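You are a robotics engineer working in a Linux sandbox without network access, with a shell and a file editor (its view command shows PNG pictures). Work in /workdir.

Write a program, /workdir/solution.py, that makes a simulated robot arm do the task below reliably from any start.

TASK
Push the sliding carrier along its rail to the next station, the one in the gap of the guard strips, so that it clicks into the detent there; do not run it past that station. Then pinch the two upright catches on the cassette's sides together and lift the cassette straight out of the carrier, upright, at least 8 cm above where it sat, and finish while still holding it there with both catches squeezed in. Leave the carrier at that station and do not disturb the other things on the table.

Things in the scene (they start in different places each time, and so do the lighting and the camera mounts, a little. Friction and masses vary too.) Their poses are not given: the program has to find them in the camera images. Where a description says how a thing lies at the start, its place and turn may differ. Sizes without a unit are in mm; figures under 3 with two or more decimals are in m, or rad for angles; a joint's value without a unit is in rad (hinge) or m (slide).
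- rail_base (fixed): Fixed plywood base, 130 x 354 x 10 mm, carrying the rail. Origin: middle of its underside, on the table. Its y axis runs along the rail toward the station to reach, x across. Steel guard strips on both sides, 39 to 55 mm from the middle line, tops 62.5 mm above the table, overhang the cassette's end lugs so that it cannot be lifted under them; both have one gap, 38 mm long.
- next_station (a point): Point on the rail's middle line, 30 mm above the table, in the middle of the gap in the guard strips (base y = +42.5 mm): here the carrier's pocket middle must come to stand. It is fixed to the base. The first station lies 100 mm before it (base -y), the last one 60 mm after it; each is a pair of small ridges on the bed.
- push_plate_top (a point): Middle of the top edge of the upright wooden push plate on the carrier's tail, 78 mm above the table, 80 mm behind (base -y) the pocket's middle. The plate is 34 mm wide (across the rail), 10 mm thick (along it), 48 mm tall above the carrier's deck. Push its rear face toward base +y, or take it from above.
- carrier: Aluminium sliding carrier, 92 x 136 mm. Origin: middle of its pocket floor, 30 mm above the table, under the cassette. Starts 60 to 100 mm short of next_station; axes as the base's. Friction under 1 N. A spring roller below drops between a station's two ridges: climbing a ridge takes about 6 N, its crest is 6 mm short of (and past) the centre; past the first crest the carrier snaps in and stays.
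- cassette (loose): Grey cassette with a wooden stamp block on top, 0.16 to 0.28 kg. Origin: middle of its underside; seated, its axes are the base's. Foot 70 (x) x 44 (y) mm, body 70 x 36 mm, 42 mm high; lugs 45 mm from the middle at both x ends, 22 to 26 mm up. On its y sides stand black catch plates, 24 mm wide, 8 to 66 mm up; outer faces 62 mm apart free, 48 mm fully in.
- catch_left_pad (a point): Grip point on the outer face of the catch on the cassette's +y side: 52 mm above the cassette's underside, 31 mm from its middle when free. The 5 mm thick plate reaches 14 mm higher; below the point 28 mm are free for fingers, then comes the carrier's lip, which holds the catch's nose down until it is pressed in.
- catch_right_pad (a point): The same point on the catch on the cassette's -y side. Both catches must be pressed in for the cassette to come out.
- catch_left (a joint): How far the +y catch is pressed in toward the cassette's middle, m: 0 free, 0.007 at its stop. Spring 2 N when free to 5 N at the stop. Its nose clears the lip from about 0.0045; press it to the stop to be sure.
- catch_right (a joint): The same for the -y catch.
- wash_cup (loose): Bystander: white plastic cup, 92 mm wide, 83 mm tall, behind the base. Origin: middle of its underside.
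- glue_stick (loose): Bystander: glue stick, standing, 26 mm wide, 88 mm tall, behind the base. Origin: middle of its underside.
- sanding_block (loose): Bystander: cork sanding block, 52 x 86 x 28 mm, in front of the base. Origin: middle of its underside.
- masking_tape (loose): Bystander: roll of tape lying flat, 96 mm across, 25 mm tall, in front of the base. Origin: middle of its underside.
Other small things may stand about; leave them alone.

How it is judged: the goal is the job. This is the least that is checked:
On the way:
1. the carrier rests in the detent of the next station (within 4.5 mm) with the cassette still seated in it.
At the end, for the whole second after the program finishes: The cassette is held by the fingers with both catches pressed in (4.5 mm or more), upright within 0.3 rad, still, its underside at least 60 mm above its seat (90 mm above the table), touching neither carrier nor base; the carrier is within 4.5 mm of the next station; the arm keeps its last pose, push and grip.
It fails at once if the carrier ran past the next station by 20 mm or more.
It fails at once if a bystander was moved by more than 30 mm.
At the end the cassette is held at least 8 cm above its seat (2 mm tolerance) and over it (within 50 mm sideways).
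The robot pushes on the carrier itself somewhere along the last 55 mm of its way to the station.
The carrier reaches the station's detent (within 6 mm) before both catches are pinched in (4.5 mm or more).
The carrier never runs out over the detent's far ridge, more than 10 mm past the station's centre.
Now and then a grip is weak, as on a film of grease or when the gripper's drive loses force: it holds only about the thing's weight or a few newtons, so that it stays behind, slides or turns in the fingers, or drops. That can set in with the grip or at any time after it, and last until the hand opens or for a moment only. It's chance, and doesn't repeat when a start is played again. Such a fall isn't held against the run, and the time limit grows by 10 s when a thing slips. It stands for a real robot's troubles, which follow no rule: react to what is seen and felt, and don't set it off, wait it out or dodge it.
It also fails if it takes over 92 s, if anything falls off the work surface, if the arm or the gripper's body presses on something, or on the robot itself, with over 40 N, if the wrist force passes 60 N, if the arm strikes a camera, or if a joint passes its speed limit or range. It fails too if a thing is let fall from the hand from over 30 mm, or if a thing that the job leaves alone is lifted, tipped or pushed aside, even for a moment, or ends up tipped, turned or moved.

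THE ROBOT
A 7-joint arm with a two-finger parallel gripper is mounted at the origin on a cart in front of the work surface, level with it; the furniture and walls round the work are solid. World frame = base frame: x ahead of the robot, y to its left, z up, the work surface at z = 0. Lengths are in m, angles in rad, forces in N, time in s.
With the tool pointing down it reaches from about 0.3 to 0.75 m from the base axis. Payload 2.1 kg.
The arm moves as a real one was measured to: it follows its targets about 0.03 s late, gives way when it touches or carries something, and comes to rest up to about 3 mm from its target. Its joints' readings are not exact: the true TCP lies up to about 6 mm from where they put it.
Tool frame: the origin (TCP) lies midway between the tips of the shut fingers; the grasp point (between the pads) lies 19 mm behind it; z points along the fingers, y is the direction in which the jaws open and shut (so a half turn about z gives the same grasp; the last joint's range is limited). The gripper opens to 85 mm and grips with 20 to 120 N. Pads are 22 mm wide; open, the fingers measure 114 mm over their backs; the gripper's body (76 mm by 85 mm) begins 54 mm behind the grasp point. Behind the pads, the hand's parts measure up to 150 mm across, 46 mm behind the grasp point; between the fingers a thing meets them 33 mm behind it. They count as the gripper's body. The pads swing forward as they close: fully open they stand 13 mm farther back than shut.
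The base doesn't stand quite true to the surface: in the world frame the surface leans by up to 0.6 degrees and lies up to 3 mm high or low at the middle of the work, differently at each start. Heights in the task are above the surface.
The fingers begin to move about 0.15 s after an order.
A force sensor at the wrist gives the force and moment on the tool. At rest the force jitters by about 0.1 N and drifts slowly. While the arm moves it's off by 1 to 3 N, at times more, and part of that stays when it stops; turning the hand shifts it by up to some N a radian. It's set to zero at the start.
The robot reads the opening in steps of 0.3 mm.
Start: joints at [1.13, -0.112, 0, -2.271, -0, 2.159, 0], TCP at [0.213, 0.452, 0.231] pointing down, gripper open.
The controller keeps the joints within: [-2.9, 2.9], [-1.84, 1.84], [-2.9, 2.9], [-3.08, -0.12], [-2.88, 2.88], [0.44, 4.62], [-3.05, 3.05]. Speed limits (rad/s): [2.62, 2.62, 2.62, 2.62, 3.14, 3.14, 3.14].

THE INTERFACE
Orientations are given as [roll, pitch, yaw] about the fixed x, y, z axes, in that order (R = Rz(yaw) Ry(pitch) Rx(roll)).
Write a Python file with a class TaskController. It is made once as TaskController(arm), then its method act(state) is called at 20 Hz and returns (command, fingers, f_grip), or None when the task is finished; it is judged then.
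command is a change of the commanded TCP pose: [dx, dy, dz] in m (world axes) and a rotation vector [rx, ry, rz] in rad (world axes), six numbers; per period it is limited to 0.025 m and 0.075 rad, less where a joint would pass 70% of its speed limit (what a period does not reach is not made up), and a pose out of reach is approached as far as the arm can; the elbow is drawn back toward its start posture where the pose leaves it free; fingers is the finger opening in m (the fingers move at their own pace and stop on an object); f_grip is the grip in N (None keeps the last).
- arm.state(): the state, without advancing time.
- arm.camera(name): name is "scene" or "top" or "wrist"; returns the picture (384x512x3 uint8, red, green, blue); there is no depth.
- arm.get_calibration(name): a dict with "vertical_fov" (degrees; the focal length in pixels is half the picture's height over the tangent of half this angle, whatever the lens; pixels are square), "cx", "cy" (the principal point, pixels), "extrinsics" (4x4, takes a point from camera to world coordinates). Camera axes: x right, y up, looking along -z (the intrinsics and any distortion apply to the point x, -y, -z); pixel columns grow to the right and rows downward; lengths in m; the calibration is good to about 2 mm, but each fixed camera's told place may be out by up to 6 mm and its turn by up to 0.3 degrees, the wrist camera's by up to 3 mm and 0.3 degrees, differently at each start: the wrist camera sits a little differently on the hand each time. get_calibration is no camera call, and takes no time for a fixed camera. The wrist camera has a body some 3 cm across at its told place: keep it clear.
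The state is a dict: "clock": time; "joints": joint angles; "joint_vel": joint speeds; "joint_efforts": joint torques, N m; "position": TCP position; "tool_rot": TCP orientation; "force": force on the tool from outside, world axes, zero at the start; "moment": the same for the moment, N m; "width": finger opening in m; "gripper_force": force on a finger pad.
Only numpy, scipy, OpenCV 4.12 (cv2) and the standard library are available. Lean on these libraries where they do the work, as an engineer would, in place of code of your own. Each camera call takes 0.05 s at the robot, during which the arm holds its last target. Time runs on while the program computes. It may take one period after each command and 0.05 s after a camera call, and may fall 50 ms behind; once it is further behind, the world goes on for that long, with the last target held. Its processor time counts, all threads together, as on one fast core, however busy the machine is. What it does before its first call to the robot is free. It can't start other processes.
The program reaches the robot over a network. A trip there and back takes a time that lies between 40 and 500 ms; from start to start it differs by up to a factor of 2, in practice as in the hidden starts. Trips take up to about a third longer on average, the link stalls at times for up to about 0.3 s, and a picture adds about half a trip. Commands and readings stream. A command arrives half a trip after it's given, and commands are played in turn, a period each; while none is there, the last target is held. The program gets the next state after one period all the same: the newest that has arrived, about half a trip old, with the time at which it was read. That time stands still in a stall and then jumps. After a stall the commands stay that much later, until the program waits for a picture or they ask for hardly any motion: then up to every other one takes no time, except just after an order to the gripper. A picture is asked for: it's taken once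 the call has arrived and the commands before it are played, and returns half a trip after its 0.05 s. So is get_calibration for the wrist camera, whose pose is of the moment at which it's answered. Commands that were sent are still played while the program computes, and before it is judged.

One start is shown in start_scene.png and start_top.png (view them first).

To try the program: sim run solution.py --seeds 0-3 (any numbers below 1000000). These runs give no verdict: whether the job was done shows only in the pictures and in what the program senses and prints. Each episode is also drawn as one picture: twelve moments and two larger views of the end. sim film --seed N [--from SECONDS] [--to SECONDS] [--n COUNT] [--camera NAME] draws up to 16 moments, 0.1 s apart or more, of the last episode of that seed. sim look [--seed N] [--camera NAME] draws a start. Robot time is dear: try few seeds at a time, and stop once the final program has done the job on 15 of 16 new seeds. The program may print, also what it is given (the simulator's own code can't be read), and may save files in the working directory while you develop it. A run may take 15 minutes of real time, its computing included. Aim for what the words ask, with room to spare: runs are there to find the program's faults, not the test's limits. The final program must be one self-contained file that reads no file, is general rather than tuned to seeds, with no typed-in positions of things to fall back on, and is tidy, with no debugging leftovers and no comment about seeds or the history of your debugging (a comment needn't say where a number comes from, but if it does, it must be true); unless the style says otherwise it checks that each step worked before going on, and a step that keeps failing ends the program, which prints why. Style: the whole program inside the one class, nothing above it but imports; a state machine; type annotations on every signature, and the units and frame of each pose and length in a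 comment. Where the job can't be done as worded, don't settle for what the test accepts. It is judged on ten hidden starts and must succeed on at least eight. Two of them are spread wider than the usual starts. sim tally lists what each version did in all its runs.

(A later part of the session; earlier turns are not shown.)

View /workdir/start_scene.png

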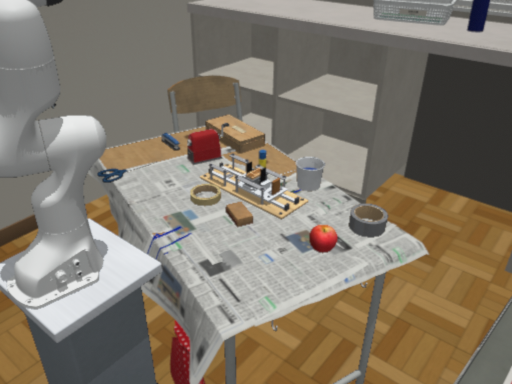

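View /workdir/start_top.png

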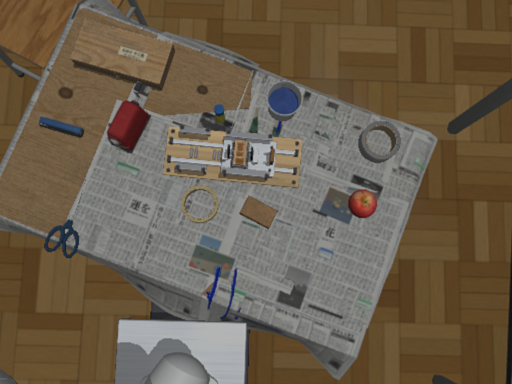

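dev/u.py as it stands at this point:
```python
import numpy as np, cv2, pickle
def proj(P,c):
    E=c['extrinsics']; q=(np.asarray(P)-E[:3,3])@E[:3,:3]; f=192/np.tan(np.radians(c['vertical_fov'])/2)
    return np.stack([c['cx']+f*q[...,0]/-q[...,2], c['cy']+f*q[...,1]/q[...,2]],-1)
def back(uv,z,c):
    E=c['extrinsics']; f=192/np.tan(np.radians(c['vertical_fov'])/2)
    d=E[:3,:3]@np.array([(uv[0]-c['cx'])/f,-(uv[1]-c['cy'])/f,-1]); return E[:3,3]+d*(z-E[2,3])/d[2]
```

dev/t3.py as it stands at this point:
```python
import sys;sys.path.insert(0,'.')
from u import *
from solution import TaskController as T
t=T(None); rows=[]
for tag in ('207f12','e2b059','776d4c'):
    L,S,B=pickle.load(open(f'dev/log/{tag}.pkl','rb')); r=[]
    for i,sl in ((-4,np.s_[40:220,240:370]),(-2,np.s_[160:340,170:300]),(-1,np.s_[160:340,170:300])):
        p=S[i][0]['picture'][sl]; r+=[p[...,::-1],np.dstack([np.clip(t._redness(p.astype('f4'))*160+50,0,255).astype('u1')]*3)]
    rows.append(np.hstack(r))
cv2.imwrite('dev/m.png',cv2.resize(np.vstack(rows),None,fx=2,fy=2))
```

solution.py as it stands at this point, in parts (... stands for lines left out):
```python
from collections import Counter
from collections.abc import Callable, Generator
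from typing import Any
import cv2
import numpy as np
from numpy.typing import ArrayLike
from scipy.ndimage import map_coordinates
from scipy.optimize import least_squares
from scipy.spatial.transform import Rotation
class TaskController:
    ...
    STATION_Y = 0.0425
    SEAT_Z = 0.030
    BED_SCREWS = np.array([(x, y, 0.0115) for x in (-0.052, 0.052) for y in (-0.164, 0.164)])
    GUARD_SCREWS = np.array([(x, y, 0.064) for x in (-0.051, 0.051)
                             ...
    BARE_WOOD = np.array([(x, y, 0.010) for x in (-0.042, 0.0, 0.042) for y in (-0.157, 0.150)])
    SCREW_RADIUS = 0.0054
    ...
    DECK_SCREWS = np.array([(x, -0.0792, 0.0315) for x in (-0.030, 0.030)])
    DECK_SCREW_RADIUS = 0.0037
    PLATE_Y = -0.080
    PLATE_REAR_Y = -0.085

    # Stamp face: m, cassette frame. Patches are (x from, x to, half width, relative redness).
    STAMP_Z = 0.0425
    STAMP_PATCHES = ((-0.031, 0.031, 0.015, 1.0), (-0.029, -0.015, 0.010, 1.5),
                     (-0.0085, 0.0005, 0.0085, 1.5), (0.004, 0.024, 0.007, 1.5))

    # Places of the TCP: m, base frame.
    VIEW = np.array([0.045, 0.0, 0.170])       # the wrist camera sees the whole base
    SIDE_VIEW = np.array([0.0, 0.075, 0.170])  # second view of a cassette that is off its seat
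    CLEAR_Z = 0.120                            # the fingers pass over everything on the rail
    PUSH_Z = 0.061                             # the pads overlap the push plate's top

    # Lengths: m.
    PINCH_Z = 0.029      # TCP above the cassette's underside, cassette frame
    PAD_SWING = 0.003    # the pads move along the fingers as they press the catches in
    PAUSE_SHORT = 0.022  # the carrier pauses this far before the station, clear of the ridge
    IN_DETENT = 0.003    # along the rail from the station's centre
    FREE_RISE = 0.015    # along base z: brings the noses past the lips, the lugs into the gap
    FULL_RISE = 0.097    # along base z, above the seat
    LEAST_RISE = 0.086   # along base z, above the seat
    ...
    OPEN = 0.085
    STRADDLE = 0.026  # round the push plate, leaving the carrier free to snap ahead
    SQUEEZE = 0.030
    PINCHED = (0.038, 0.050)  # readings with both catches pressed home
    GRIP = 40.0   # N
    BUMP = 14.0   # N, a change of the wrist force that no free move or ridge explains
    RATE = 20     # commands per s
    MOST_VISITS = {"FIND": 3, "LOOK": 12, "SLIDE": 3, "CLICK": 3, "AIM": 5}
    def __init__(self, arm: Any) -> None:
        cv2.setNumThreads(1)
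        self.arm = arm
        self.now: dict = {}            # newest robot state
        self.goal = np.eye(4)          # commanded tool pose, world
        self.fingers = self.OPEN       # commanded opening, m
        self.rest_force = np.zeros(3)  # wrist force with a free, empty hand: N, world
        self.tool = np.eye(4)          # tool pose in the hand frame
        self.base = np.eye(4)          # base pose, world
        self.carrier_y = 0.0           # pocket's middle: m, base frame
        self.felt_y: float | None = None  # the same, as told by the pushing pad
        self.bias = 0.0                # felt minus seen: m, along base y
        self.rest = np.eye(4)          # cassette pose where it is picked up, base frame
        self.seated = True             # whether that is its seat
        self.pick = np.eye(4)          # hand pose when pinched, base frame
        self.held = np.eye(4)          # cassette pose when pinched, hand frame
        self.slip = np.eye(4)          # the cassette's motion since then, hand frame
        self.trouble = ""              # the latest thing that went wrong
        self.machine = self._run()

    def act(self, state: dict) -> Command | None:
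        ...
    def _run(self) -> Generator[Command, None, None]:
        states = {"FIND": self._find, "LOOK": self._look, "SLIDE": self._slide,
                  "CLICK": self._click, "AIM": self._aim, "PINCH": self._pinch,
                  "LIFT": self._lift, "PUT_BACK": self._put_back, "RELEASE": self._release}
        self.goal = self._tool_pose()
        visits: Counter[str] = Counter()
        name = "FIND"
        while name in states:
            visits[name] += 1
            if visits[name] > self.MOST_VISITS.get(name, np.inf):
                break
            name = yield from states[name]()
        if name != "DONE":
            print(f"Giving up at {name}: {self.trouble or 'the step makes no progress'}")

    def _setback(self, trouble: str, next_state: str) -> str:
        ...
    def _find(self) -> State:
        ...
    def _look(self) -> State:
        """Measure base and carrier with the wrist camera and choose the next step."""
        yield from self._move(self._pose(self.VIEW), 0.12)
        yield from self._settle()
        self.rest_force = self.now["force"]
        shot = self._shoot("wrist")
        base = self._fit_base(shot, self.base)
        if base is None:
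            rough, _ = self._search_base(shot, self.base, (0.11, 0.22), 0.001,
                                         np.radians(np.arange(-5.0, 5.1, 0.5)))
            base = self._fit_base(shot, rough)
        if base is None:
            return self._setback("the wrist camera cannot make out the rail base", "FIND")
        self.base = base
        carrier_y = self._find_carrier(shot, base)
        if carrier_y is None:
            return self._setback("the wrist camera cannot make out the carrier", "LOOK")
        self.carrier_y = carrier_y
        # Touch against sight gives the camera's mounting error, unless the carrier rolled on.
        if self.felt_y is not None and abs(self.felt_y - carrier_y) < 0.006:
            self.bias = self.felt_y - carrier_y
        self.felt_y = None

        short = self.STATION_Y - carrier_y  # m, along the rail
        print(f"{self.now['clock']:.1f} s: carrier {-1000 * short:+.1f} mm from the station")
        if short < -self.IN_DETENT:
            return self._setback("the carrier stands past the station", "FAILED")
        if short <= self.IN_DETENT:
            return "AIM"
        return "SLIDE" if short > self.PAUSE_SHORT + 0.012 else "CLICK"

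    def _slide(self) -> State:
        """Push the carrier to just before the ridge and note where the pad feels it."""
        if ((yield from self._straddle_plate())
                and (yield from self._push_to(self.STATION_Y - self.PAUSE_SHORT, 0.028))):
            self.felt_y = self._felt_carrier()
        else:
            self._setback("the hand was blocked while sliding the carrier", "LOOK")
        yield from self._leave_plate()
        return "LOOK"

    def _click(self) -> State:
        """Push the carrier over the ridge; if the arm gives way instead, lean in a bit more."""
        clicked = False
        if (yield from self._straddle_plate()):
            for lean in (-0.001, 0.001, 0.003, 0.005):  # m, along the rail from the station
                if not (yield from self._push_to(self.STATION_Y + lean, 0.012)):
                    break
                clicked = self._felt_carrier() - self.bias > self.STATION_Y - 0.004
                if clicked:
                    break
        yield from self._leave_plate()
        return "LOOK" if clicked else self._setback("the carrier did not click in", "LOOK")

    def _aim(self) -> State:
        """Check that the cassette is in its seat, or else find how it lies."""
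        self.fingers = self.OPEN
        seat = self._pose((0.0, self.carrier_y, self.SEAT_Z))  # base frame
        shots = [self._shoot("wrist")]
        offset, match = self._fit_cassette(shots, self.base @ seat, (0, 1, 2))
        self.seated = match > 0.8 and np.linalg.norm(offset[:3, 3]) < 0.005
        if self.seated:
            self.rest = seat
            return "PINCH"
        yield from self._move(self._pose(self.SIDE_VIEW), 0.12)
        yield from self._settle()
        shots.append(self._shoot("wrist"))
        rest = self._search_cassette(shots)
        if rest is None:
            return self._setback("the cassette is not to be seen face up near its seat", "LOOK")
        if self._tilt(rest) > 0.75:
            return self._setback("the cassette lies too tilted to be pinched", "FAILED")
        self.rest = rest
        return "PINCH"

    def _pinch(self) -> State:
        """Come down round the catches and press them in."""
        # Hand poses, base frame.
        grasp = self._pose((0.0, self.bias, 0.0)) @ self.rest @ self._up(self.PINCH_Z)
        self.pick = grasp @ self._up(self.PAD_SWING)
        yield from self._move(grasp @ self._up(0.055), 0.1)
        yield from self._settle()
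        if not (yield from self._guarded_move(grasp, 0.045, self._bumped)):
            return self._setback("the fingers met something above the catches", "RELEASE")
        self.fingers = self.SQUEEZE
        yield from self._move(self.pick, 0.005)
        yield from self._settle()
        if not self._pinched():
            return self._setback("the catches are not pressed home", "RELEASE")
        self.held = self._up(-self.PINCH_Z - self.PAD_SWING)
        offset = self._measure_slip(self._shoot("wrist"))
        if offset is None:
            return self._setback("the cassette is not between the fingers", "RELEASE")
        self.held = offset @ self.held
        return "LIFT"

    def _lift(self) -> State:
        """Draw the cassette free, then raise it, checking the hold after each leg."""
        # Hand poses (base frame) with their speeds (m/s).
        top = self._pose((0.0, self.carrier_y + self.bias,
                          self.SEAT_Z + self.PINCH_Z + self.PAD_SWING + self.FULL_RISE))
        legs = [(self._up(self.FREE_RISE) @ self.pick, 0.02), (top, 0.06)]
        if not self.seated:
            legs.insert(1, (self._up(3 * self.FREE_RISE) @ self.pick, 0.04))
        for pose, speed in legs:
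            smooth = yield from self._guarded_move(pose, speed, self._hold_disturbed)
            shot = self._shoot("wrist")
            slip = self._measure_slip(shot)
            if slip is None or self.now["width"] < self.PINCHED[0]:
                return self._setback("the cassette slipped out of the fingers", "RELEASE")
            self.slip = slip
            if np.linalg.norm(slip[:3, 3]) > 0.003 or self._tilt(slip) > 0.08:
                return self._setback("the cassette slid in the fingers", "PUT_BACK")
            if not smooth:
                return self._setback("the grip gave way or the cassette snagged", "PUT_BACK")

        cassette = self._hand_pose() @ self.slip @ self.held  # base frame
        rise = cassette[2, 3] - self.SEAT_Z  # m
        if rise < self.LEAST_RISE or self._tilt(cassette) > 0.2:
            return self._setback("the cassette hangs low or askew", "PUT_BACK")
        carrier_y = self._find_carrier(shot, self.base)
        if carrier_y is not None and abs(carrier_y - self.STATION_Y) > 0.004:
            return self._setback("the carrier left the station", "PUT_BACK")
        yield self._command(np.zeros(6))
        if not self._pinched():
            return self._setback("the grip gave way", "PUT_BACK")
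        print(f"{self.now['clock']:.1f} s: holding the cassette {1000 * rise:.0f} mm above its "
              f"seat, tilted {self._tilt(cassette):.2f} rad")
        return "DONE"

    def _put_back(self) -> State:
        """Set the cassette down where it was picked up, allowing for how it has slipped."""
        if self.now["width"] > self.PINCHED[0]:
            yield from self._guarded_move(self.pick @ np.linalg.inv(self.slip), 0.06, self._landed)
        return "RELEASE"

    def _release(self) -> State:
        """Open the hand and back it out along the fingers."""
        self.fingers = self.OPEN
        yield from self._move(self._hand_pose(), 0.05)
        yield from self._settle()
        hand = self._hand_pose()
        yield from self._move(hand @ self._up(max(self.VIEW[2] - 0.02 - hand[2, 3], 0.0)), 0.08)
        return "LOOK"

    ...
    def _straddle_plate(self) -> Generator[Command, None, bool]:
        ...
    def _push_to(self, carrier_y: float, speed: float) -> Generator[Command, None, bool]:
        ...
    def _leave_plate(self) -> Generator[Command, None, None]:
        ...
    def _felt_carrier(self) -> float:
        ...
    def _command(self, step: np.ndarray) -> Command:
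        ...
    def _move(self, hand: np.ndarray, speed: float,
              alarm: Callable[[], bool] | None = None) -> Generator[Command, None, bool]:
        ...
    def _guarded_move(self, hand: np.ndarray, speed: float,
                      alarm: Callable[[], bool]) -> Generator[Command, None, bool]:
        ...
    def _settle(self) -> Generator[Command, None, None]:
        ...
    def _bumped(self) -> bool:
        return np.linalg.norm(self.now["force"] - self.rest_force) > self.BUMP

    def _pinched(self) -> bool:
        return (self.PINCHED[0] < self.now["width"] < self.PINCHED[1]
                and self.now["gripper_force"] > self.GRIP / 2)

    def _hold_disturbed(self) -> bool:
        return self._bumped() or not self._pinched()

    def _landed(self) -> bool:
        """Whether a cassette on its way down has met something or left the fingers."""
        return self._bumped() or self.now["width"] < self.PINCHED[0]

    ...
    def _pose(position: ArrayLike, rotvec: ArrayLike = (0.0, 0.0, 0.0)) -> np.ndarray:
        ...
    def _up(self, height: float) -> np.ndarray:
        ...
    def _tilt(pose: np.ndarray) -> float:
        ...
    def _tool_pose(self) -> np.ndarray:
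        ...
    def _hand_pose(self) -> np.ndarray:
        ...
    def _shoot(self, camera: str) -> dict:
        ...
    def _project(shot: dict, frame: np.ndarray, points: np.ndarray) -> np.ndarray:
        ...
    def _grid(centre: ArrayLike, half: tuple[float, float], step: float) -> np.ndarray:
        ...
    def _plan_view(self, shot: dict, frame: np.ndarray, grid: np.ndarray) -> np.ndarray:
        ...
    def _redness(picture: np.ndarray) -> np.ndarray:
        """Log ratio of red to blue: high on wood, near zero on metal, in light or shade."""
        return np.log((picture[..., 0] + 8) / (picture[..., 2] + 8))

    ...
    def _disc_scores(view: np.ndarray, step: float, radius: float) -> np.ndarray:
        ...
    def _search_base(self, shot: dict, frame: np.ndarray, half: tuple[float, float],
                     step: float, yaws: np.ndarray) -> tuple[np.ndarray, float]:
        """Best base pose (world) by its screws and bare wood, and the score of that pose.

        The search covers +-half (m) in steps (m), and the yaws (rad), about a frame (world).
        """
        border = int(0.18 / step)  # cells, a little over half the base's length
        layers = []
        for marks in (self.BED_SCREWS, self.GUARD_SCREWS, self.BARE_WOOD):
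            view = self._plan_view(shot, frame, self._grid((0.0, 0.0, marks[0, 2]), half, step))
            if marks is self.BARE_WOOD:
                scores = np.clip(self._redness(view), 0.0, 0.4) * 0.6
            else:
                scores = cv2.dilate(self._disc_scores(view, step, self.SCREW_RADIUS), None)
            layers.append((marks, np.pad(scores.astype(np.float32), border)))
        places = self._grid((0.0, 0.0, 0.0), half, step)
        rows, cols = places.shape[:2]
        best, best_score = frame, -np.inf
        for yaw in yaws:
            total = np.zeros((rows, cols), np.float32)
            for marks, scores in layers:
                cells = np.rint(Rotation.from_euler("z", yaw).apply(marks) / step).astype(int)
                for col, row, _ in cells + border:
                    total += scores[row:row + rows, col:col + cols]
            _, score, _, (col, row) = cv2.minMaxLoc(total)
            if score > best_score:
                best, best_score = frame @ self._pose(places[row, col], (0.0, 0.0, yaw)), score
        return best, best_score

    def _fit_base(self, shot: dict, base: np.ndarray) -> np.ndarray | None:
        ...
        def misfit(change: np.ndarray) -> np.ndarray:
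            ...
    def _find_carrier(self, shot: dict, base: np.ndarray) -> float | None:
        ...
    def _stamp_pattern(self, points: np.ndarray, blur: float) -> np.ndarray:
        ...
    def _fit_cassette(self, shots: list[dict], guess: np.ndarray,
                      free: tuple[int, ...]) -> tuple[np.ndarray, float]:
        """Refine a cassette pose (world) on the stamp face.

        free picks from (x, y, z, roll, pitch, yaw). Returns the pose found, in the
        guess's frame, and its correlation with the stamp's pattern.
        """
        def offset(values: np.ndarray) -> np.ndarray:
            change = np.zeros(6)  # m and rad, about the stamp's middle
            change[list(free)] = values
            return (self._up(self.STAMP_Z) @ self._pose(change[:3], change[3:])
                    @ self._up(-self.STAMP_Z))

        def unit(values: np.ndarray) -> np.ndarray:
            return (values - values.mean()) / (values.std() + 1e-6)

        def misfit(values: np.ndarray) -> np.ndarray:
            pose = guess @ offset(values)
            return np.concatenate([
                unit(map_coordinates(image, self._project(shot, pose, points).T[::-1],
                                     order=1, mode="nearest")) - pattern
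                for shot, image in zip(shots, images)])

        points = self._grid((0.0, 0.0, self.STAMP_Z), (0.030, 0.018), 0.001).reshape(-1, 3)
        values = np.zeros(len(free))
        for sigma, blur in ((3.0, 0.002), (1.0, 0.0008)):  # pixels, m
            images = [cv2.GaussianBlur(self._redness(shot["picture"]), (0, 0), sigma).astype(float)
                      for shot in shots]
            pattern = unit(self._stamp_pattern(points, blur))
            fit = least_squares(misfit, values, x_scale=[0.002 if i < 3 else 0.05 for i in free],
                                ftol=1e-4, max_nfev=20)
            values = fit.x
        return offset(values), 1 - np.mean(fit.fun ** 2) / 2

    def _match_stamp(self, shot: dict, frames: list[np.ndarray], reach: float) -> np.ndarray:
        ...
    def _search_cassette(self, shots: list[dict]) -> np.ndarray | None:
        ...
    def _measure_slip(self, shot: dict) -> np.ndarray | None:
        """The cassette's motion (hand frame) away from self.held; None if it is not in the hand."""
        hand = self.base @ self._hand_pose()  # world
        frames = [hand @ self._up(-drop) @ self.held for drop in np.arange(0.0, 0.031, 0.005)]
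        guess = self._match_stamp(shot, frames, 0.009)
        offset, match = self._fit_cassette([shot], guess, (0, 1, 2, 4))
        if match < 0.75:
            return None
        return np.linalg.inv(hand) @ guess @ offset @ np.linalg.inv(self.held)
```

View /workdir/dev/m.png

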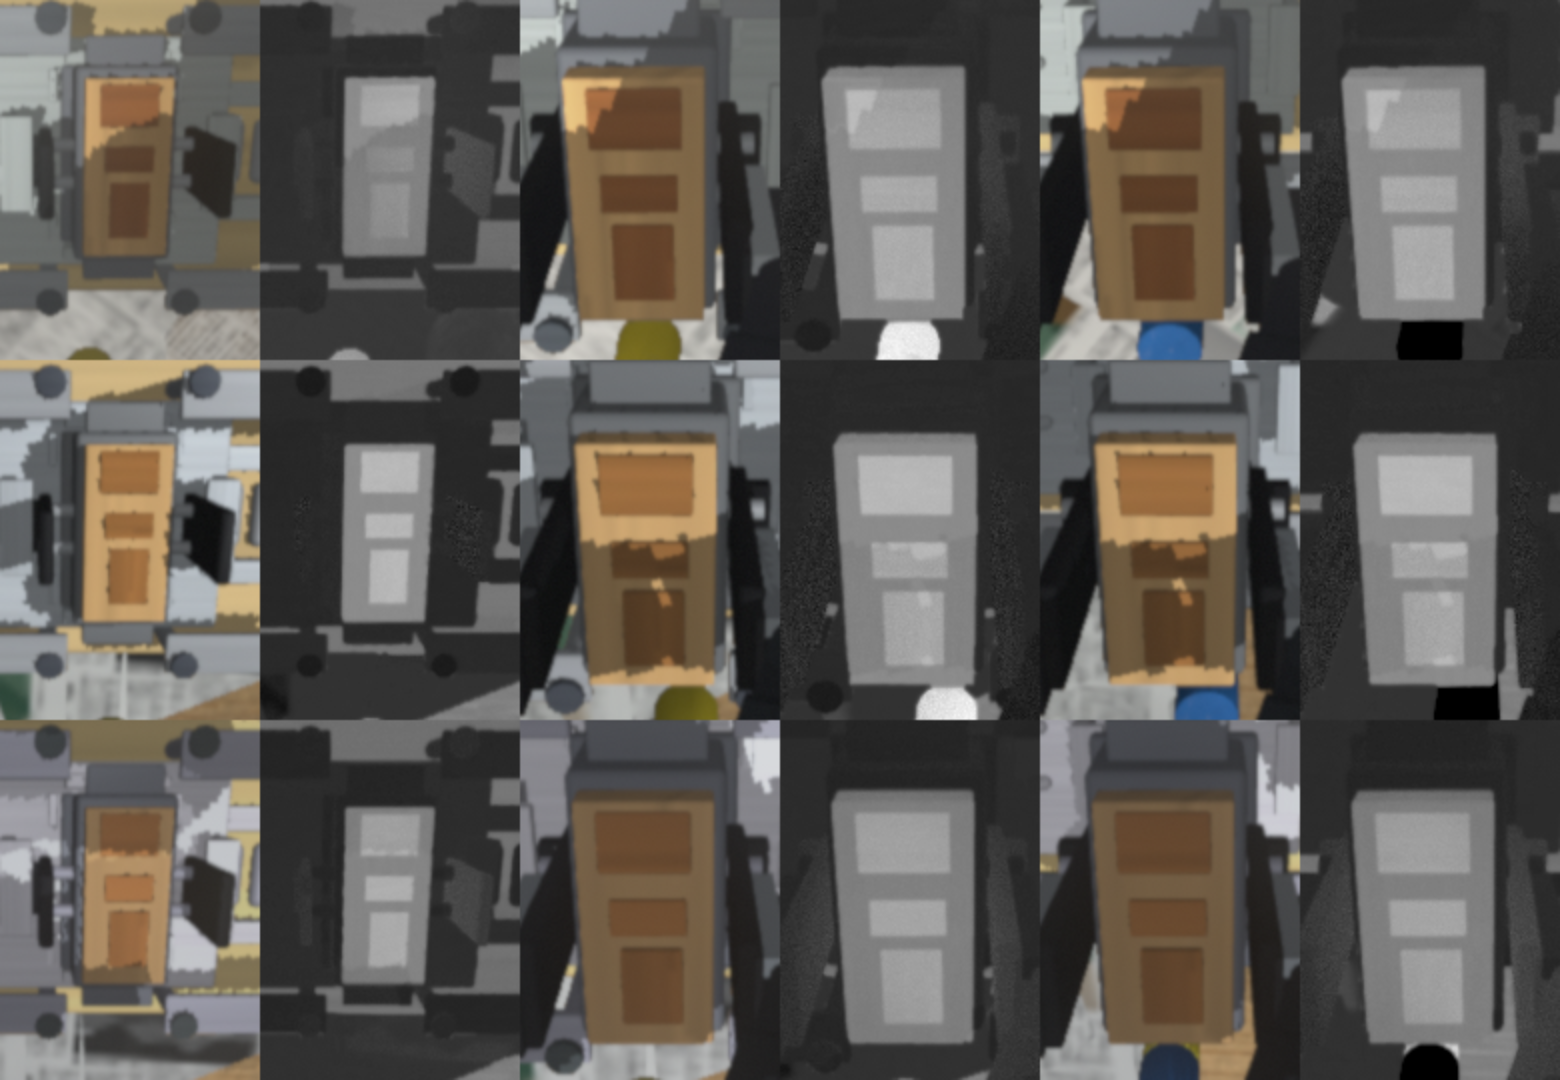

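```bash
cd /workdir; python3 - <<'E'
s=open('solution.py').read()
s=s.replace('''        points = self._grid((0.0, 0.0, self.STAMP_Z), (0.030, 0.018), 0.001).reshape(-1, 3)
        values = np.zeros(len(free))
        for sigma, blur in ((3.0, 0.002), (1.0, 0.0008)):  # pixels, m
''','''        # The second pass keeps to the stamp's own face, so that no background enters it.
        values = np.zeros(len(free))
        for sigma, blur, half in ((2.0, 0.0015, 0.017), (0.8, 0.0007, 0.013)):  # pixels, m, m
            points = self._grid((0.0, 0.0, self.STAMP_Z), (0.030, half), 0.001).reshape(-1, 3)
''')
open('solution.py','w').write(s)
E
cat > dev/t4.py <<'E'
import sys;sys.path.insert(0,'.')
from u import *
from scipy.spatial.transform import Rotation
from solution import TaskController as T
np.set_printoptions(suppress=True)
for name,f in (('rb8',lambda p:np.log((p[...,0]+8)/(p[...,2]+8))),('rb2',lambda p:np.log((p[...,0]+2)/(p[...,2]+2))),('rg4',lambda p:np.log((p[...,0]+4)/(p[...,1]+4)))):
  print(name)
  for tag in ('272fde','207f12','e2b059','776d4c'):
    t=T(None); t._redness=f; t.tool=t._pose((0,0,0),(np.pi,0,0))
    L,S,B=pickle.load(open(f'dev/log/{tag}.pkl','rb')); t.base=B
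    sh=lambda i:dict(S[i][0],picture=S[i][0]['picture'].astype('f4'))
    o,m=t._fit_cassette([sh(3)],B@t._pose((0,.0435,.03)),(0,1,2)); r=[round(m,2),(o[:3,3]*1e3).round(1),'|']
    t.held=t._up(-.032)
    for i in (-3,-2,-1):
        t.now=S[i][1]; p=t._measure_slip(sh(i)); _,m=t._fit_cassette([sh(i)],B@t._hand_pose()@p@t.held,(0,)); r+=[round(m,2),(p[:3,3]*1e3).round(1),round(t._tilt(p),3)]
        if i==-3: t.held=p@t.held
    print(*r)
E
python3 dev/t4.py
```

```text
rb8
0.93 [-0.4  0.9  0.1] | 0.93 [-3.8  1.4  1.2] 0.059 0.93 [-0.2  0.2  0.1] 0.003 0.93 [-0.1  0.2 -0.1] 0.0
0.75 [-1.2  0.4  3.6] | 0.94 [-3.5 -1.4  2.3] 0.064 0.94 [ 0.1  0.  -0.1] 0.003 0.93 [ 0.5 -0.  -0.5] 0.006
0.98 [ 0.5  0.5 -1.6] | 0.92 [-0.9  1.   1. ] 0.035 0.92 [-0.2 -0.   0.1] 0.007 0.92 [-0.2 -0.   0.1] 0.006
0.95 [ 1.1  1.  -2.6] | 0.97 [-1.7  0.5  1.3] 0.047 0.97 [ 0.1  0.1 -0.1] 0.002 0.96 [ 0.4  0.1 -0.5] 0.004
rb2
0.96 [-0.3  0.9 -0.2] | 0.95 [-3.3  1.4  0.4] 0.052 0.95 [ 0.1  0.2 -0.2] 0.004 0.95 [-0.   0.2 -0.1] 0.001
0.79 [-1.1  0.5  2.8] | 0.95 [-2.9 -1.4  1.4] 0.056 0.95 [ 0.2  0.  -0.1] 0.003 0.95 [ 0.1  0.  -0.1] 0.003
0.98 [ 0.5  0.5 -1.4] | 0.95 [-0.8  1.   0.9] 0.034 0.95 [-0.2 -0.   0.1] 0.007 0.95 [-0.1 -0.   0. ] 0.005
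0.96 [ 1.1  0.9 -2.2] | 0.97 [-1.8  0.5  1.4] 0.048 0.97 [0.  0.1 0. ] 0.001 0.97 [ 0.5  0.1 -0.6] 0.006
rg4
0.97 [-0.4  0.8  0.2] | 0.96 [-2.9  1.3 -0.2] 0.044 0.96 [-0.1  0.2 -0. ] 0.002 0.96 [ 0.1  0.2 -0.3] 0.007
0.93 [-0.5  0.6  0.8] | 0.97 [-2.3 -1.5  0.8] 0.036 0.97 [ 0.3  0.  -0.4] 0.006 0.97 [ 0.1  0.  -0.1] 0.002
0.99 [ 0.4  0.4 -0.4] | 0.97 [-0.7  1.   0.8] 0.029 0.97 [-0.1 -0.  -0. ] 0.006 0.97 [-0.1 -0.   0.1] 0.005
0.97 [0.7 0.6 0.2] | 0.98 [-2.   0.5  1.8] 0.046 0.98 [ 0.2  0.1 -0.2] 0.003 0.98 [ 0.4  0.1 -0.5] 0.008
```

```bash
cd /workdir; python3 - <<'E'
s=open('solution.py').read()
s=s.replace('''"""Log ratio of red to blue: high on wood, near zero on metal, in light or shade."""
        return np.log((picture[..., 0] + 8) / (picture[..., 2] + 8))''','''"""Log ratio of red to green: high on the stamp, near zero on metal, in light or shade."""
        return np.log((picture[..., 0] + 4) / (picture[..., 1] + 4))''')
s=s.replace("np.clip(self._redness(view), 0.0, 0.4) * 0.6","np.clip(np.log((view[..., 1] + 5) / (view[..., 2] + 5)), 0.0, 0.25)")
s=s.replace("match > 0.8 and","match > self.LEAST_MATCH and").replace("None, 0.8","None, self.LEAST_MATCH").replace("match < 0.75","match < self.LEAST_MATCH")
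s=s.replace('''0.007, 1.5))
''','''0.007, 1.5))
    LEAST_MATCH = 0.7  # correlation with this pattern at which the stamp counts as seen
''')
open('solution.py','w').write(s)
E
sed -i "s/if r is None:/if r is None or 91<st['clock']<91.06:/" dev/wrap.txt
cat solution.py dev/wrap.txt > dev/logged.py; sim run dev/logged.py --seeds 3,5,6,7
```

```text
seed 3: ran (36.9 s, 0.86 s of it while the program computed)
  peaks (forces smoothed over 0.04 s; joint_speed as a share of its limit): {'wrist_N': 13.22, 'joint_speed': 0.32}
  printed:
    4.6 s: carrier -82.0 mm from the station
    14.4 s: carrier -21.2 mm from the station
    23.5 s: carrier +1.0 mm from the station
       cas 3 0.98 [-0.2 44.1 29.4] [-0.  0. -0.] w 26.1 g 0 F [0. 0. 0.] bias -0.7
       cas 4 0.975 [-2.4 43.5 32.5] [-0.002  0.038  0.001] w 43.3 g 44 F [-0.2 -0.2  2.5] bias -0.7
         slip [-1.4  0.8  1. ] 0.04 carrier 0.043750000000000004
       cas 4 0.977 [-2.4 43.7 44.5] [-0.002  0.034  0.   ] w 43.3 g 42 F [ 0.   0.1 -2.2] bias -0.7
         slip [ 0.1 -0.  -0.2] 0.005 carrier 0.043500000000000004
       cas 4 0.977 [ -2.4  43.5 126. ] [-0.003  0.033 -0.001] w 43.3 g 42 F [ 0.   0.2 -2. ] bias -0.7
         slip [ 0.3 -0.1 -0.4] 0.006 carrier 0.043000000000000003
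    35.3 s: holding the cassette 96 mm above its seat, tilted 0.03 rad
    log ae9714
seed 5: ran (34.53 s, 0.82 s of it while the program computed)
  peaks (forces smoothed over 0.04 s; joint_speed as a share of its limit): {'wrist_N': 12.65, 'joint_speed': 0.29}
  printed:
    4.5 s: carrier -84.0 mm from the station
    13.9 s: carrier -19.8 mm from the station
    22.4 s: carrier +1.0 mm from the station
       cas 3 0.984 [-0.3 44.  29.7] [ 0. -0. -0.] w 26.1 g 0 F [0. 0. 0.] bias -2.2
       cas 4 0.973 [-2.5 43.  33.2] [-0.001  0.044 -0.001] w 43.6 g 44 F [-0.3 -0.3  3. ] bias -2.2
         slip [-1.3  1.3  1.7] 0.046 carrier 0.043750000000000004
       cas 4 0.973 [-2.9 42.9 44.6] [-0.002  0.046 -0.001] w 43.6 g 43 F [-0.2 -0.1 -2.6] bias -2.2
         slip [ 0.   0.  -0.3] 0.001 carrier 0.043750000000000004
       cas 4 0.972 [ -3.1  42.7 127.2] [-0.003  0.048 -0.002] w 43.6 g 43 F [-0.1 -0.2 -2.5] bias -2.2
         slip [ 0.   0.  -0.1] 0.003 carrier 0.043500000000000004
    33.0 s: holding the cassette 97 mm above its seat, tilted 0.05 rad
    log 4f7c1e
seed 6: ran (35.0 s, 0.97 s of it while the program computed)
  peaks (forces smoothed over 0.04 s; joint_speed as a share of its limit): {'wrist_N': 11.91, 'joint_speed': 0.3}
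  printed:
    4.6 s: carrier -74.0 mm from the station
    13.8 s: carrier -20.3 mm from the station
    22.6 s: carrier +1.0 mm from the station
       cas 3 0.965 [ 0.4 44.1 29.6] [ 0. -0.  0.] w 26.1 g 0 F [0. 0. 0.] bias -1.6
       cas 4 0.976 [-0.3 43.7 32.3] [-0.     0.019 -0.001] w 43.3 g 44 F [-0.1 -0.   2.9] bias -1.6
         slip [0.1 1.5 0.7] 0.021 carrier 0.044
       cas 4 0.976 [-0.8 43.6 43.8] [-0.002  0.022 -0.001] w 43.3 g 42 F [-0.1 -0.  -2.3] bias -1.6
         slip [-0. -0. -0.] 0.002 carrier 0.043750000000000004
       cas 4 0.976 [ -0.8  43.4 126.3] [-0.003  0.024 -0.002] w 43.3 g 42 F [-0.1  0.  -2.3] bias -1.6
         slip [-0.1 -0.   0. ] 0.004 carrier 0.043500000000000004
    33.5 s: holding the cassette 96 mm above its seat, tilted 0.02 rad
    log 5931e1
seed 7: ran (37.44 s, 0.82 s of it while the program computed)
  peaks (forces smoothed over 0.04 s; joint_speed as a share of its limit): {'wrist_N': 12.97, 'joint_speed': 0.27}
  printed:
    4.5 s: carrier -64.2 mm from the station
    13.7 s: carrier -21.5 mm from the station
    22.9 s: carrier +1.0 mm from the station
       cas 3 0.972 [ 0.1 44.2 29. ] [0. 0. 0.] w 26.1 g 0 F [0. 0. 0.] bias -0.2
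       cas 4 0.974 [-2.3 43.3 32.7] [-0.001  0.033 -0.001] w 43.3 g 44 F [ 0.2 -0.1  2.5] bias -0.2
         slip [-1.4 -0.3  1. ] 0.035 carrier 0.044
       cas 4 0.974 [-2.4 43.2 44. ] [-0.002  0.03  -0.001] w 43.3 g 43 F [-0.1 -0.  -2.4] bias -0.2
         slip [ 0.2  0.  -0.3] 0.003 carrier 0.043750000000000004
       cas 4 0.974 [ -2.7  43.1 126.6] [-0.003  0.037 -0.002] w 43.3 g 43 F [ 0.  -0.  -2.4] bias -0.2
         slip [-0.   0.  -0.1] 0.003 carrier 0.043750000000000004
    35.8 s: holding the cassette 97 mm above its seat, tilted 0.04 rad
    log 47a0dc
seed 3 drawn, picture: /workdir/pics/film_12_3.png
seed 5 drawn, picture: /workdir/pics/film_12_5.png
seed 6 drawn, picture: /workdir/pics/film_12_6.png
seed 7 drawn, picture: /workdir/pics/film_12_7.png
4 run
```

```bash
cd /workdir; cat > dev/drop.txt <<'E'

_B2=TaskController
class TaskController(_B2):
    n=0
    def act(s,st):
        r=super().act(st)
        if r is None: return r
        h={'ae9714':.030,'4f7c1e':.060,'5931e1':.092,'47a0dc':.08}.get(s.tag,.09)
        if s.n<16 and (s.n or (s.fingers==s.SQUEEZE and s._hand_pose()[2,3]>.062+h)):
            s.n+=1; return r[0],0.0625,20
        return r
E
cat solution.py dev/wrap.txt dev/drop.txt > dev/drop.py; sim run dev/drop.py --seeds 3,5,6; python3 - <<'E'
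import pickle,cv2,numpy as np
r=[]
for t in ('ae9714','4f7c1e','5931e1'):
    L,S,B=pickle.load(open(f'dev/log/{t}.pkl','rb')); r.append(np.hstack([S[min(i,len(S)-1)][0]['picture'][...,::-1] for i in (7,8,10)]))
cv2.imwrite('dev/m.png',np.vstack(r))
E
```

View /workdir/dev/m.png

```text
seed 3: ran (55.68 s, 1.52 s of it while the program computed)
  peaks (forces smoothed over 0.04 s; joint_speed as a share of its limit): {'wrist_N': 13.22, 'joint_speed': 0.31}
  printed:
    4.6 s: carrier -82.0 mm from the station
    14.4 s: carrier -21.0 mm from the station
    23.5 s: carrier +1.0 mm from the station
       cas 3 0.976 [ 0.1 44.3 29. ] [-0. -0. -0.] w 26.1 g 0 F [0. 0. 0.] bias -1.0
       cas 4 0.975 [-2.7 43.3 32.3] [-0.002  0.04  -0.   ] w 43.3 g 45 F [-0.1 -0.3  2.5] bias -1.0
         slip [-1.7  0.7  0.7] 0.041 carrier 0.044
       cas 4 0.975 [-2.9 43.4 44.1] [-0.002  0.039 -0.   ] w 43.3 g 43 F [-0.1  0.1 -2.2] bias -1.0
         slip [ 0.   0.  -0.1] 0.001 carrier 0.043750000000000004
       cas 4 0.985 [ 2.3 42.8 38.1] [-0.004 -0.023 -0.001] w 62.4 g 0 F [ 0.1  0.  -0. ] bias -1.0
         slip [  3.    0.1 -88.6] 0.063 carrier 0.043250000000000004
    34.4 s: the cassette slid in the fingers
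    38.1 s: carrier +1.0 mm from the station
       cas 3 0.977 [ 0.2 43.6 40.2] [ 0.  0. -0.] w 84.9 g 0 F [0. 0. 0.] bias -1.0
       cas 6 0.97 [-1.1 44.9 42.3] [0.038 0.028 0.026] w 84.9 g 0 F [ 0.2 -0.1  0.3] bias -1.0
       cas 6 0.97 [-1.1 44.9 42.3] [0.038 0.028 0.026] w 84.9 g 0 F [ 0.2 -0.1  0.3] bias -1.0
       cas 6 0.97 [-1.1 44.9 42.3] [0.038 0.028 0.026] w 84.9 g 0 F [ 0.2 -0.1  0.3] bias -1.0
       cas 6 0.97 [-1.1 44.9 42.3] [0.038 0.028 0.026] w 84.9 g 0 F [ 0.2 -0.1  0.3] bias -1.0
       cas 4 0.982 [ 0.2 44.2 39.7] [0.034 0.007 0.024] w 43.3 g 41 F [-0.7  0.1  1.7] bias -1.0
         slip [ 0.1  0.4 -2.7] 0.02 carrier 0.043750000000000004
       cas 4 0.982 [-0.4 44.9 53.1] [0.036 0.01  0.025] w 43.3 g 40 F [ 0.   0.  -2.1] bias -1.0
         slip [ 0.1  0.1 -0.1] 0.002 carrier 0.043750000000000004
       cas 4 0.983 [-0.2 45.4 83.8] [0.038 0.008 0.025] w 43.3 g 40 F [ 0.1  0.1 -2.1] bias -1.0
         slip [ 0.1  0.1 -0. ] 0.002 carrier 0.043500000000000004
       cas 4 0.982 [  0.4  43.8 123.1] [ 0.002 -0.016 -0.   ] w 43.3 g 40 F [ 0.  -0.  -2.1] bias -1.0
         slip [ 0.1  0.1 -0.1] 0.005 carrier 0.043250000000000004
    54.1 s: holding the cassette 93 mm above its seat, tilted 0.02 rad
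    log ae9714
seed 5: ran (51.79 s, 1.5 s of it while the program computed)
  peaks (forces smoothed over 0.04 s; joint_speed as a share of its limit): {'wrist_N': 12.87, 'joint_speed': 0.28}
  printed:
    4.5 s: carrier -84.0 mm from the station
    13.9 s: carrier -19.5 mm from the station
    22.3 s: carrier +1.0 mm from the station
       cas 3 0.982 [-0.1 44.1 30.1] [ 0. -0.  0.] w 26.1 g 0 F [0. 0. 0.] bias -2.5
       cas 4 0.974 [-3.  42.8 33. ] [-0.001  0.043 -0.   ] w 43.6 g 44 F [0.2 0.3 2.5] bias -2.5
         slip [-1.9  1.3  1.4] 0.045 carrier 0.043750000000000004
       cas 4 0.973 [-3.5 42.6 44.7] [-0.002  0.044 -0.001] w 43.6 g 43 F [-0.1 -0.1 -2.5] bias -2.5
         slip [-0.1  0.   0.1] 0.0 carrier 0.043750000000000004
       cas 4 0.974 [ 2.1 43.8 40.2] [-0.003  0.031 -0.002] w 62.4 g 0 F [-0.1 -0.1  0.1] bias -2.5
         slip [  4.5   1.7 -88.3] 0.012 carrier 0.043500000000000004
    32.4 s: the cassette slid in the fingers
    36.1 s: carrier +1.0 mm from the station
       cas 3 0.982 [ 0.1 44.2 40.9] [-0. -0.  0.] w 84.9 g 0 F [0. 0. 0.] bias -2.5
       cas 6 0.983 [-0.4 45.3 41.3] [0.027 0.011 0.023] w 84.9 g 0 F [-0.2 -0.3 -0. ] bias -2.5
       cas 6 0.983 [-0.4 45.3 41.3] [0.027 0.011 0.023] w 84.9 g 0 F [-0.2 -0.3 -0. ] bias -2.5
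       cas 6 0.983 [-0.4 45.3 41.3] [0.027 0.011 0.023] w 84.9 g 0 F [-0.2 -0.3 -0. ] bias -2.5
       cas 6 0.983 [-0.4 45.3 41.3] [0.027 0.011 0.023] w 84.9 g 0 F [-0.2 -0.3 -0. ] bias -2.5
       cas 4 0.981 [-1.1 44.2 41.2] [0.023 0.027 0.022] w 43.6 g 42 F [-0.7  0.   1.7] bias -2.5
         slip [-0.6  1.3 -0.3] 0.017 carrier 0.043750000000000004
       cas 4 0.981 [-2.  44.5 54.1] [0.024 0.031 0.023] w 43.6 g 41 F [-0.2 -0.1 -2.5] bias -2.5
         slip [-0.1  0.   0. ] 0.004 carrier 0.043500000000000004
       cas 4 0.982 [-2.1 44.8 85.1] [0.026 0.032 0.024] w 43.6 g 41 F [-0.2  0.1 -2.5] bias -2.5
         slip [-0.2 -0.   0.3] 0.004 carrier 0.043500000000000004
       cas 4 0.981 [ -1.8  43.3 125.6] [ 0.002  0.022 -0.   ] w 43.6 g 41 F [-0.3 -0.1 -2.5] bias -2.5
         slip [-0.3  0.   0.3] 0.006 carrier 0.043500000000000004
    50.3 s: holding the cassette 96 mm above its seat, tilted 0.02 rad
    log 4f7c1e
seed 6: ran (53.16 s, 1.59 s of it while the program computed)
  peaks (forces smoothed over 0.04 s; joint_speed as a share of its limit): {'wrist_N': 11.91, 'joint_speed': 0.3}
  printed:
    4.5 s: carrier -74.0 mm from the station
    13.6 s: carrier -20.0 mm from the station
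    22.4 s: carrier +1.0 mm from the station
       cas 3 0.964 [ 0.1 44.  29.7] [ 0. -0.  0.] w 26.1 g 0 F [0. 0. 0.] bias -2.0
       cas 4 0.977 [-1.  43.3 32.6] [-0.     0.021 -0.001] w 43.3 g 44 F [-0.2 -0.3  3.4] bias -2.0
         slip [-0.7  1.4  0.8] 0.023 carrier 0.044
       cas 4 0.972 [-2.3 43.2 44.1] [-0.002  0.036 -0.   ] w 43.3 g 43 F [ 0.1  0.1 -2.3] bias -2.0
         slip [-0.4  0.1  0.2] 0.015 carrier 0.043750000000000004
       cas 4 0.966 [-0.6 42.6 68.5] [-0.003  0.012 -0.002] w 45.9 g 21 F [-0.4  0.2 -1.4] bias -2.0
         slip [  0.5  -0.2 -57.9] 0.01 carrier 0.043500000000000004
    32.7 s: the cassette slid in the fingers
    37.0 s: carrier +1.0 mm from the station
       cas 3 0.968 [ 0.3 42.5 39.5] [-0.  0. -0.] w 84.9 g 0 F [0. 0. 0.] bias -2.0
       cas 6 0.962 [-1.3 43.8 41.7] [0.035 0.034 0.025] w 84.9 g 0 F [ 0.  -0.1  0.1] bias -2.0
       cas 6 0.962 [-1.3 43.8 41.7] [0.036 0.034 0.025] w 84.9 g 0 F [ 0.  -0.1  0.1] bias -2.0
       cas 6 0.962 [-1.3 43.8 41.7] [0.036 0.034 0.025] w 84.9 g 0 F [ 0.  -0.1  0.1] bias -2.0
       cas 6 0.962 [-1.3 43.8 41.7] [0.036 0.034 0.025] w 84.9 g 0 F [ 0.  -0.1  0.1] bias -2.0
       cas 4 0.982 [-1.9 43.4 39.1] [0.034 0.023 0.024] w 43.3 g 40 F [ 0.1 -0.  -2. ] bias -2.0
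         slip [-0.1  1.3 -1.6] 0.012 carrier 0.043750000000000004
       cas 4 0.982 [-1.2 43.3 53.6] [0.034 0.023 0.025] w 43.3 g 40 F [ 0.  -0.1 -2.3] bias -2.0
         slip [-0.1  0.   0.1] 0.002 carrier 0.043750000000000004
       cas 4 0.982 [-1.  43.5 83.8] [0.035 0.021 0.025] w 43.3 g 40 F [ 0.3  0.1 -2.2] bias -2.0
         slip [-0.  -0.   0.1] 0.0 carrier 0.043750000000000004
       cas 4 0.981 [-1.000e-01  4.390e+01  1.242e+02] [ 0.003 -0.012 -0.   ] w 43.3 g 40 F [ 0.1  0.2 -2.3] bias -2.0
         slip [-0.  -0.   0.1] 0.0 carrier 0.043500000000000004
    51.6 s: holding the cassette 94 mm above its seat, tilted 0.01 rad
    log 5931e1
seed 3 drawn, picture: /workdir/pics/film_15_3.png
seed 5 drawn, picture: /workdir/pics/film_15_5.png
seed 6 drawn, picture: /workdir/pics/film_15_6.png
3 run
```

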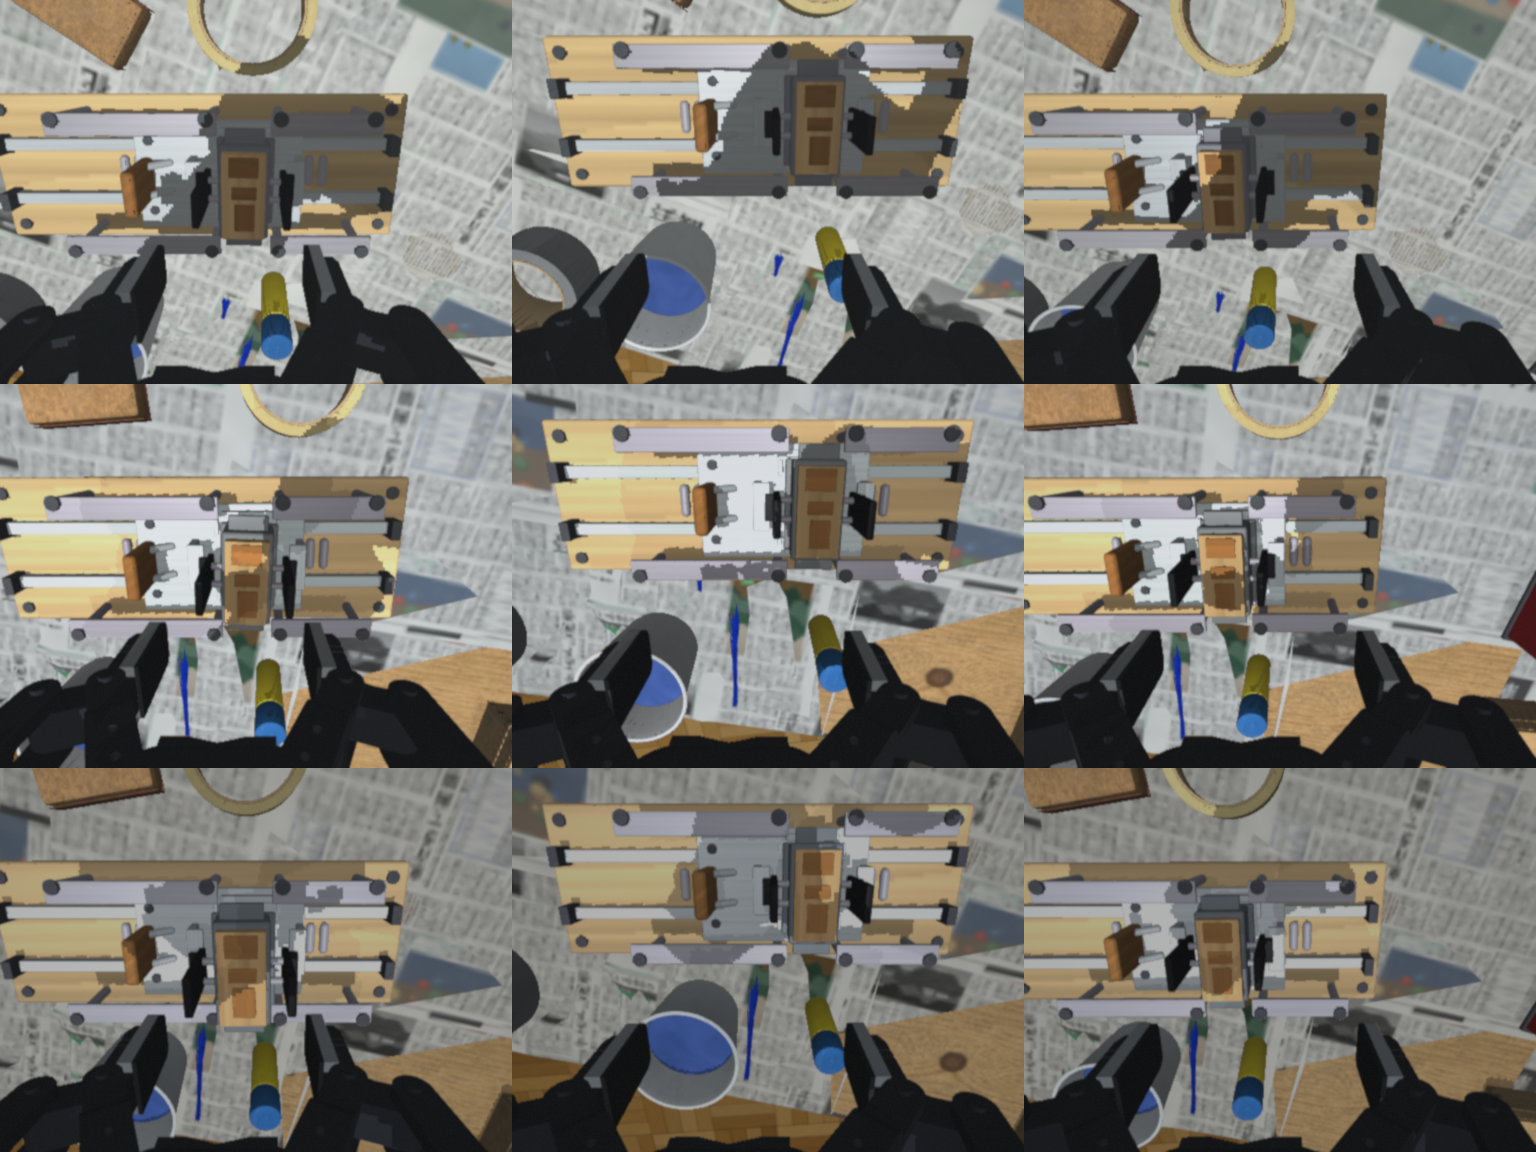

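```bash
cd /workdir; python3 - <<'E'
s=open('solution.py').read()
def rep(a,b):
    global s
    assert s.count(a)==1,a
    s=s.replace(a,b)
rep('''            if slip is None or self.now["width"] < self.PINCHED[0]:
                return self._setback("the cassette slipped out of the fingers", "RELEASE")
''','''            if self._empty():
                return self._setback("the cassette slipped out of the fingers", "RELEASE")
            if slip is None:
                return self._setback("the cassette is felt but not seen in the hand", "PUT_BACK")
''')
rep('''        self.held = offset @ self.held
''','''        self.held, self.slip = offset @ self.held, np.eye(4)
''')
rep('''        if self.now["width"] > self.PINCHED[0]:
            yield from self._guarded_move(self.pick''','''        yield from self._guarded_move(self.pick''')
rep('''        return self._bumped() or self.now["width"] < self.PINCHED[0]
''','''        return self._bumped() or self._empty()
''')
rep('''    def _hold_disturbed(''','''    def _empty(self) -> bool:
        return self.now["width"] < self.PINCHED[0] or self.now["gripper_force"] < 0.3  # N

    def _hold_disturbed(''')
rep('''        if ((yield from self._straddle_plate())
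                and (yield from self._push_to(self.STATION_Y - self.PAUSE_SHORT, 0.028))):
            self.felt_y = self._felt_carrier()
        else:
            self._setback("the hand was blocked while sliding the carrier", "LOOK")
        yield from self._leave_plate()
        return "LOOK"
''','''        pushed = ((yield from self._straddle_plate())
                  and (yield from self._push_to(self.STATION_Y - self.PAUSE_SHORT, 0.028)))
        self.felt_y = self._felt_carrier() if pushed else None
        yield from self._leave_plate()
        return "LOOK" if pushed else self._setback("the hand or the carrier is blocked", "LOOK")
''')
rep('''        yield from self._move(self._pose(self.VIEW), 0.12)
        yield from self._settle()
''','''        # Each failed look shifts the viewpoint (m, base frame), and with it the shadows.
        view = self.VIEW + min(self.failed_looks, 3) * np.array([0.0, -0.010, 0.020])
        yield from self._move(self._pose(view), 0.12)
        yield from self._settle()
        if np.linalg.norm(self.now["position"] - self.goal[:3, 3]) > 0.005:  # m, world
            self.goal = self._tool_pose()  # the arm does not make up steps that it cut short
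''')
rep('''        if base is None:
            return self._setback("the wrist camera cannot make out the rail base", "FIND")
''','''        if base is None:
            self.failed_looks += 1
            yield from self._move(np.linalg.inv(self.base) @ self.home @ self.tool.T, 0.3)
            return self._setback("the wrist camera cannot make out the rail base", "FIND")
''')
rep('''        if carrier_y is None:
            return self._setback("the wrist''','''        if carrier_y is None:
            self.failed_looks += 1
            return self._setback("the wrist''')
rep('''        if rest is None:
''','''        if rest is None:
            self.failed_looks += 1
''')
rep('''        self.goal = self._tool_pose()
        visits''','''        self.home, self.goal = self._tool_pose(), self._tool_pose()
        visits''')
rep('''        self.goal = np.eye(4)          # commanded tool pose, world
''','''        self.home = np.eye(4)          # starting tool pose, world; leaves the top view clear
        self.goal = np.eye(4)          # commanded tool pose, world
''')
rep('''        self.trouble = ""  ''','''        self.failed_looks = 0
        self.trouble = ""  ''')
rep("self._tilt(slip) > 0.08:","self._tilt(slip) > 0.08:  # m, rad")
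rep("offset[:3, 3]) < 0.005\n","offset[:3, 3]) < 0.005  # m\n")
rep("self._tilt(rest) > 0.75:","self._tilt(rest) > 0.75:  # rad")
rep("self._tilt(cassette) > 0.2:","self._tilt(cassette) > 0.2:  # rad")
rep("self.STATION_Y) > 0.004:","self.STATION_Y) > 0.004:  # m, base y")
rep("self.STATION_Y - 0.004\n","self.STATION_Y - 0.004  # m, base y\n")
rep('''        yield from self._move(grasp @ self._up(0.055), 0.1)
''','''        above = grasp @ self._up(0.055)
        yield from self._move(above, 0.1)
''')
rep("# Hand poses, base frame.","# Hand poses: m, base frame.")
rep('''        hand = self._hand_pose()
        yield from self._move(hand @ self._up(max(self.VIEW[2] - 0.02 - hand[2, 3], 0.0)), 0.08)
''','''        hand = self._hand_pose()  # base frame
        yield from self._move(hand @ self._up(max(self.BACK_OUT_Z - hand[2, 3], 0.0)), 0.08)
''')
rep('''    CLEAR_Z = 0.120 ''','''    BACK_OUT_Z = 0.150                         # the fingers are clear of an unseated cassette
    CLEAR_Z = 0.120 ''')
open('solution.py','w').write(s)
E
sim run solution.py --seeds 100-105
```

```text
seed 100: ran (34.19 s, 0.74 s of it while the program computed)
  peaks (forces smoothed over 0.04 s; joint_speed as a share of its limit): {'wrist_N': 11.44, 'joint_speed': 0.31}
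  printed:
    4.3 s: carrier -75.5 mm from the station
    13.2 s: carrier -20.7 mm from the station
    21.9 s: carrier +1.0 mm from the station
    32.7 s: holding the cassette 93 mm above its seat, tilted 0.00 rad
seed 101: ran (36.54 s, 0.79 s of it while the program computed)
  peaks (forces smoothed over 0.04 s; joint_speed as a share of its limit): {'wrist_N': 13.2, 'joint_speed': 0.26}
  printed:
    4.3 s: carrier -62.3 mm from the station
    13.5 s: carrier -20.5 mm from the station
    22.5 s: carrier +1.0 mm from the station
    34.9 s: holding the cassette 97 mm above its seat, tilted 0.04 rad
seed 102: ran (33.52 s, 0.85 s of it while the program computed)
  peaks (forces smoothed over 0.04 s; joint_speed as a share of its limit): {'wrist_N': 13.43, 'joint_speed': 0.3}
  printed:
    4.2 s: carrier -81.0 mm from the station
    13.8 s: carrier -21.2 mm from the station
    22.1 s: carrier +1.0 mm from the station
    32.0 s: holding the cassette 96 mm above its seat, tilted 0.01 rad
seed 103: ran (32.5 s, 0.78 s of it while the program computed)
  peaks (forces smoothed over 0.04 s; joint_speed as a share of its limit): {'wrist_N': 12.93, 'joint_speed': 0.25}
  printed:
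    3.9 s: carrier -70.0 mm from the station
    12.6 s: carrier -19.5 mm from the station
    21.0 s: carrier +1.0 mm from the station
    31.0 s: holding the cassette 95 mm above its seat, tilted 0.02 rad
seed 104: ran (35.56 s, 0.73 s of it while the program computed)
  peaks (forces smoothed over 0.04 s; joint_speed as a share of its limit): {'wrist_N': 13.22, 'joint_speed': 0.25}
  printed:
    4.2 s: carrier -69.0 mm from the station
    13.2 s: carrier -21.2 mm from the station
    22.2 s: carrier +1.0 mm from the station
    34.0 s: holding the cassette 95 mm above its seat, tilted 0.02 rad
seed 105: ran (37.22 s, 0.9 s of it while the program computed)
  peaks (forces smoothed over 0.04 s; joint_speed as a share of its limit): {'wrist_N': 15.61, 'joint_speed': 0.25}
  printed:
    3.9 s: carrier -73.8 mm from the station
    13.9 s: carrier -18.5 mm from the station
    23.0 s: carrier +1.0 mm from the station
    35.6 s: holding the cassette 96 mm above its seat, tilted 0.03 rad
seed 100 drawn, picture: /workdir/pics/film_21_100.png
seed 101 drawn, picture: /workdir/pics/film_21_101.png
seed 102 drawn, picture: /workdir/pics/film_21_102.png
seed 103 drawn, picture: /workdir/pics/film_21_103.png
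seed 104 drawn, picture: /workdir/pics/film_21_104.png
seed 105 drawn, picture: /workdir/pics/film_21_105.png
6 run
```

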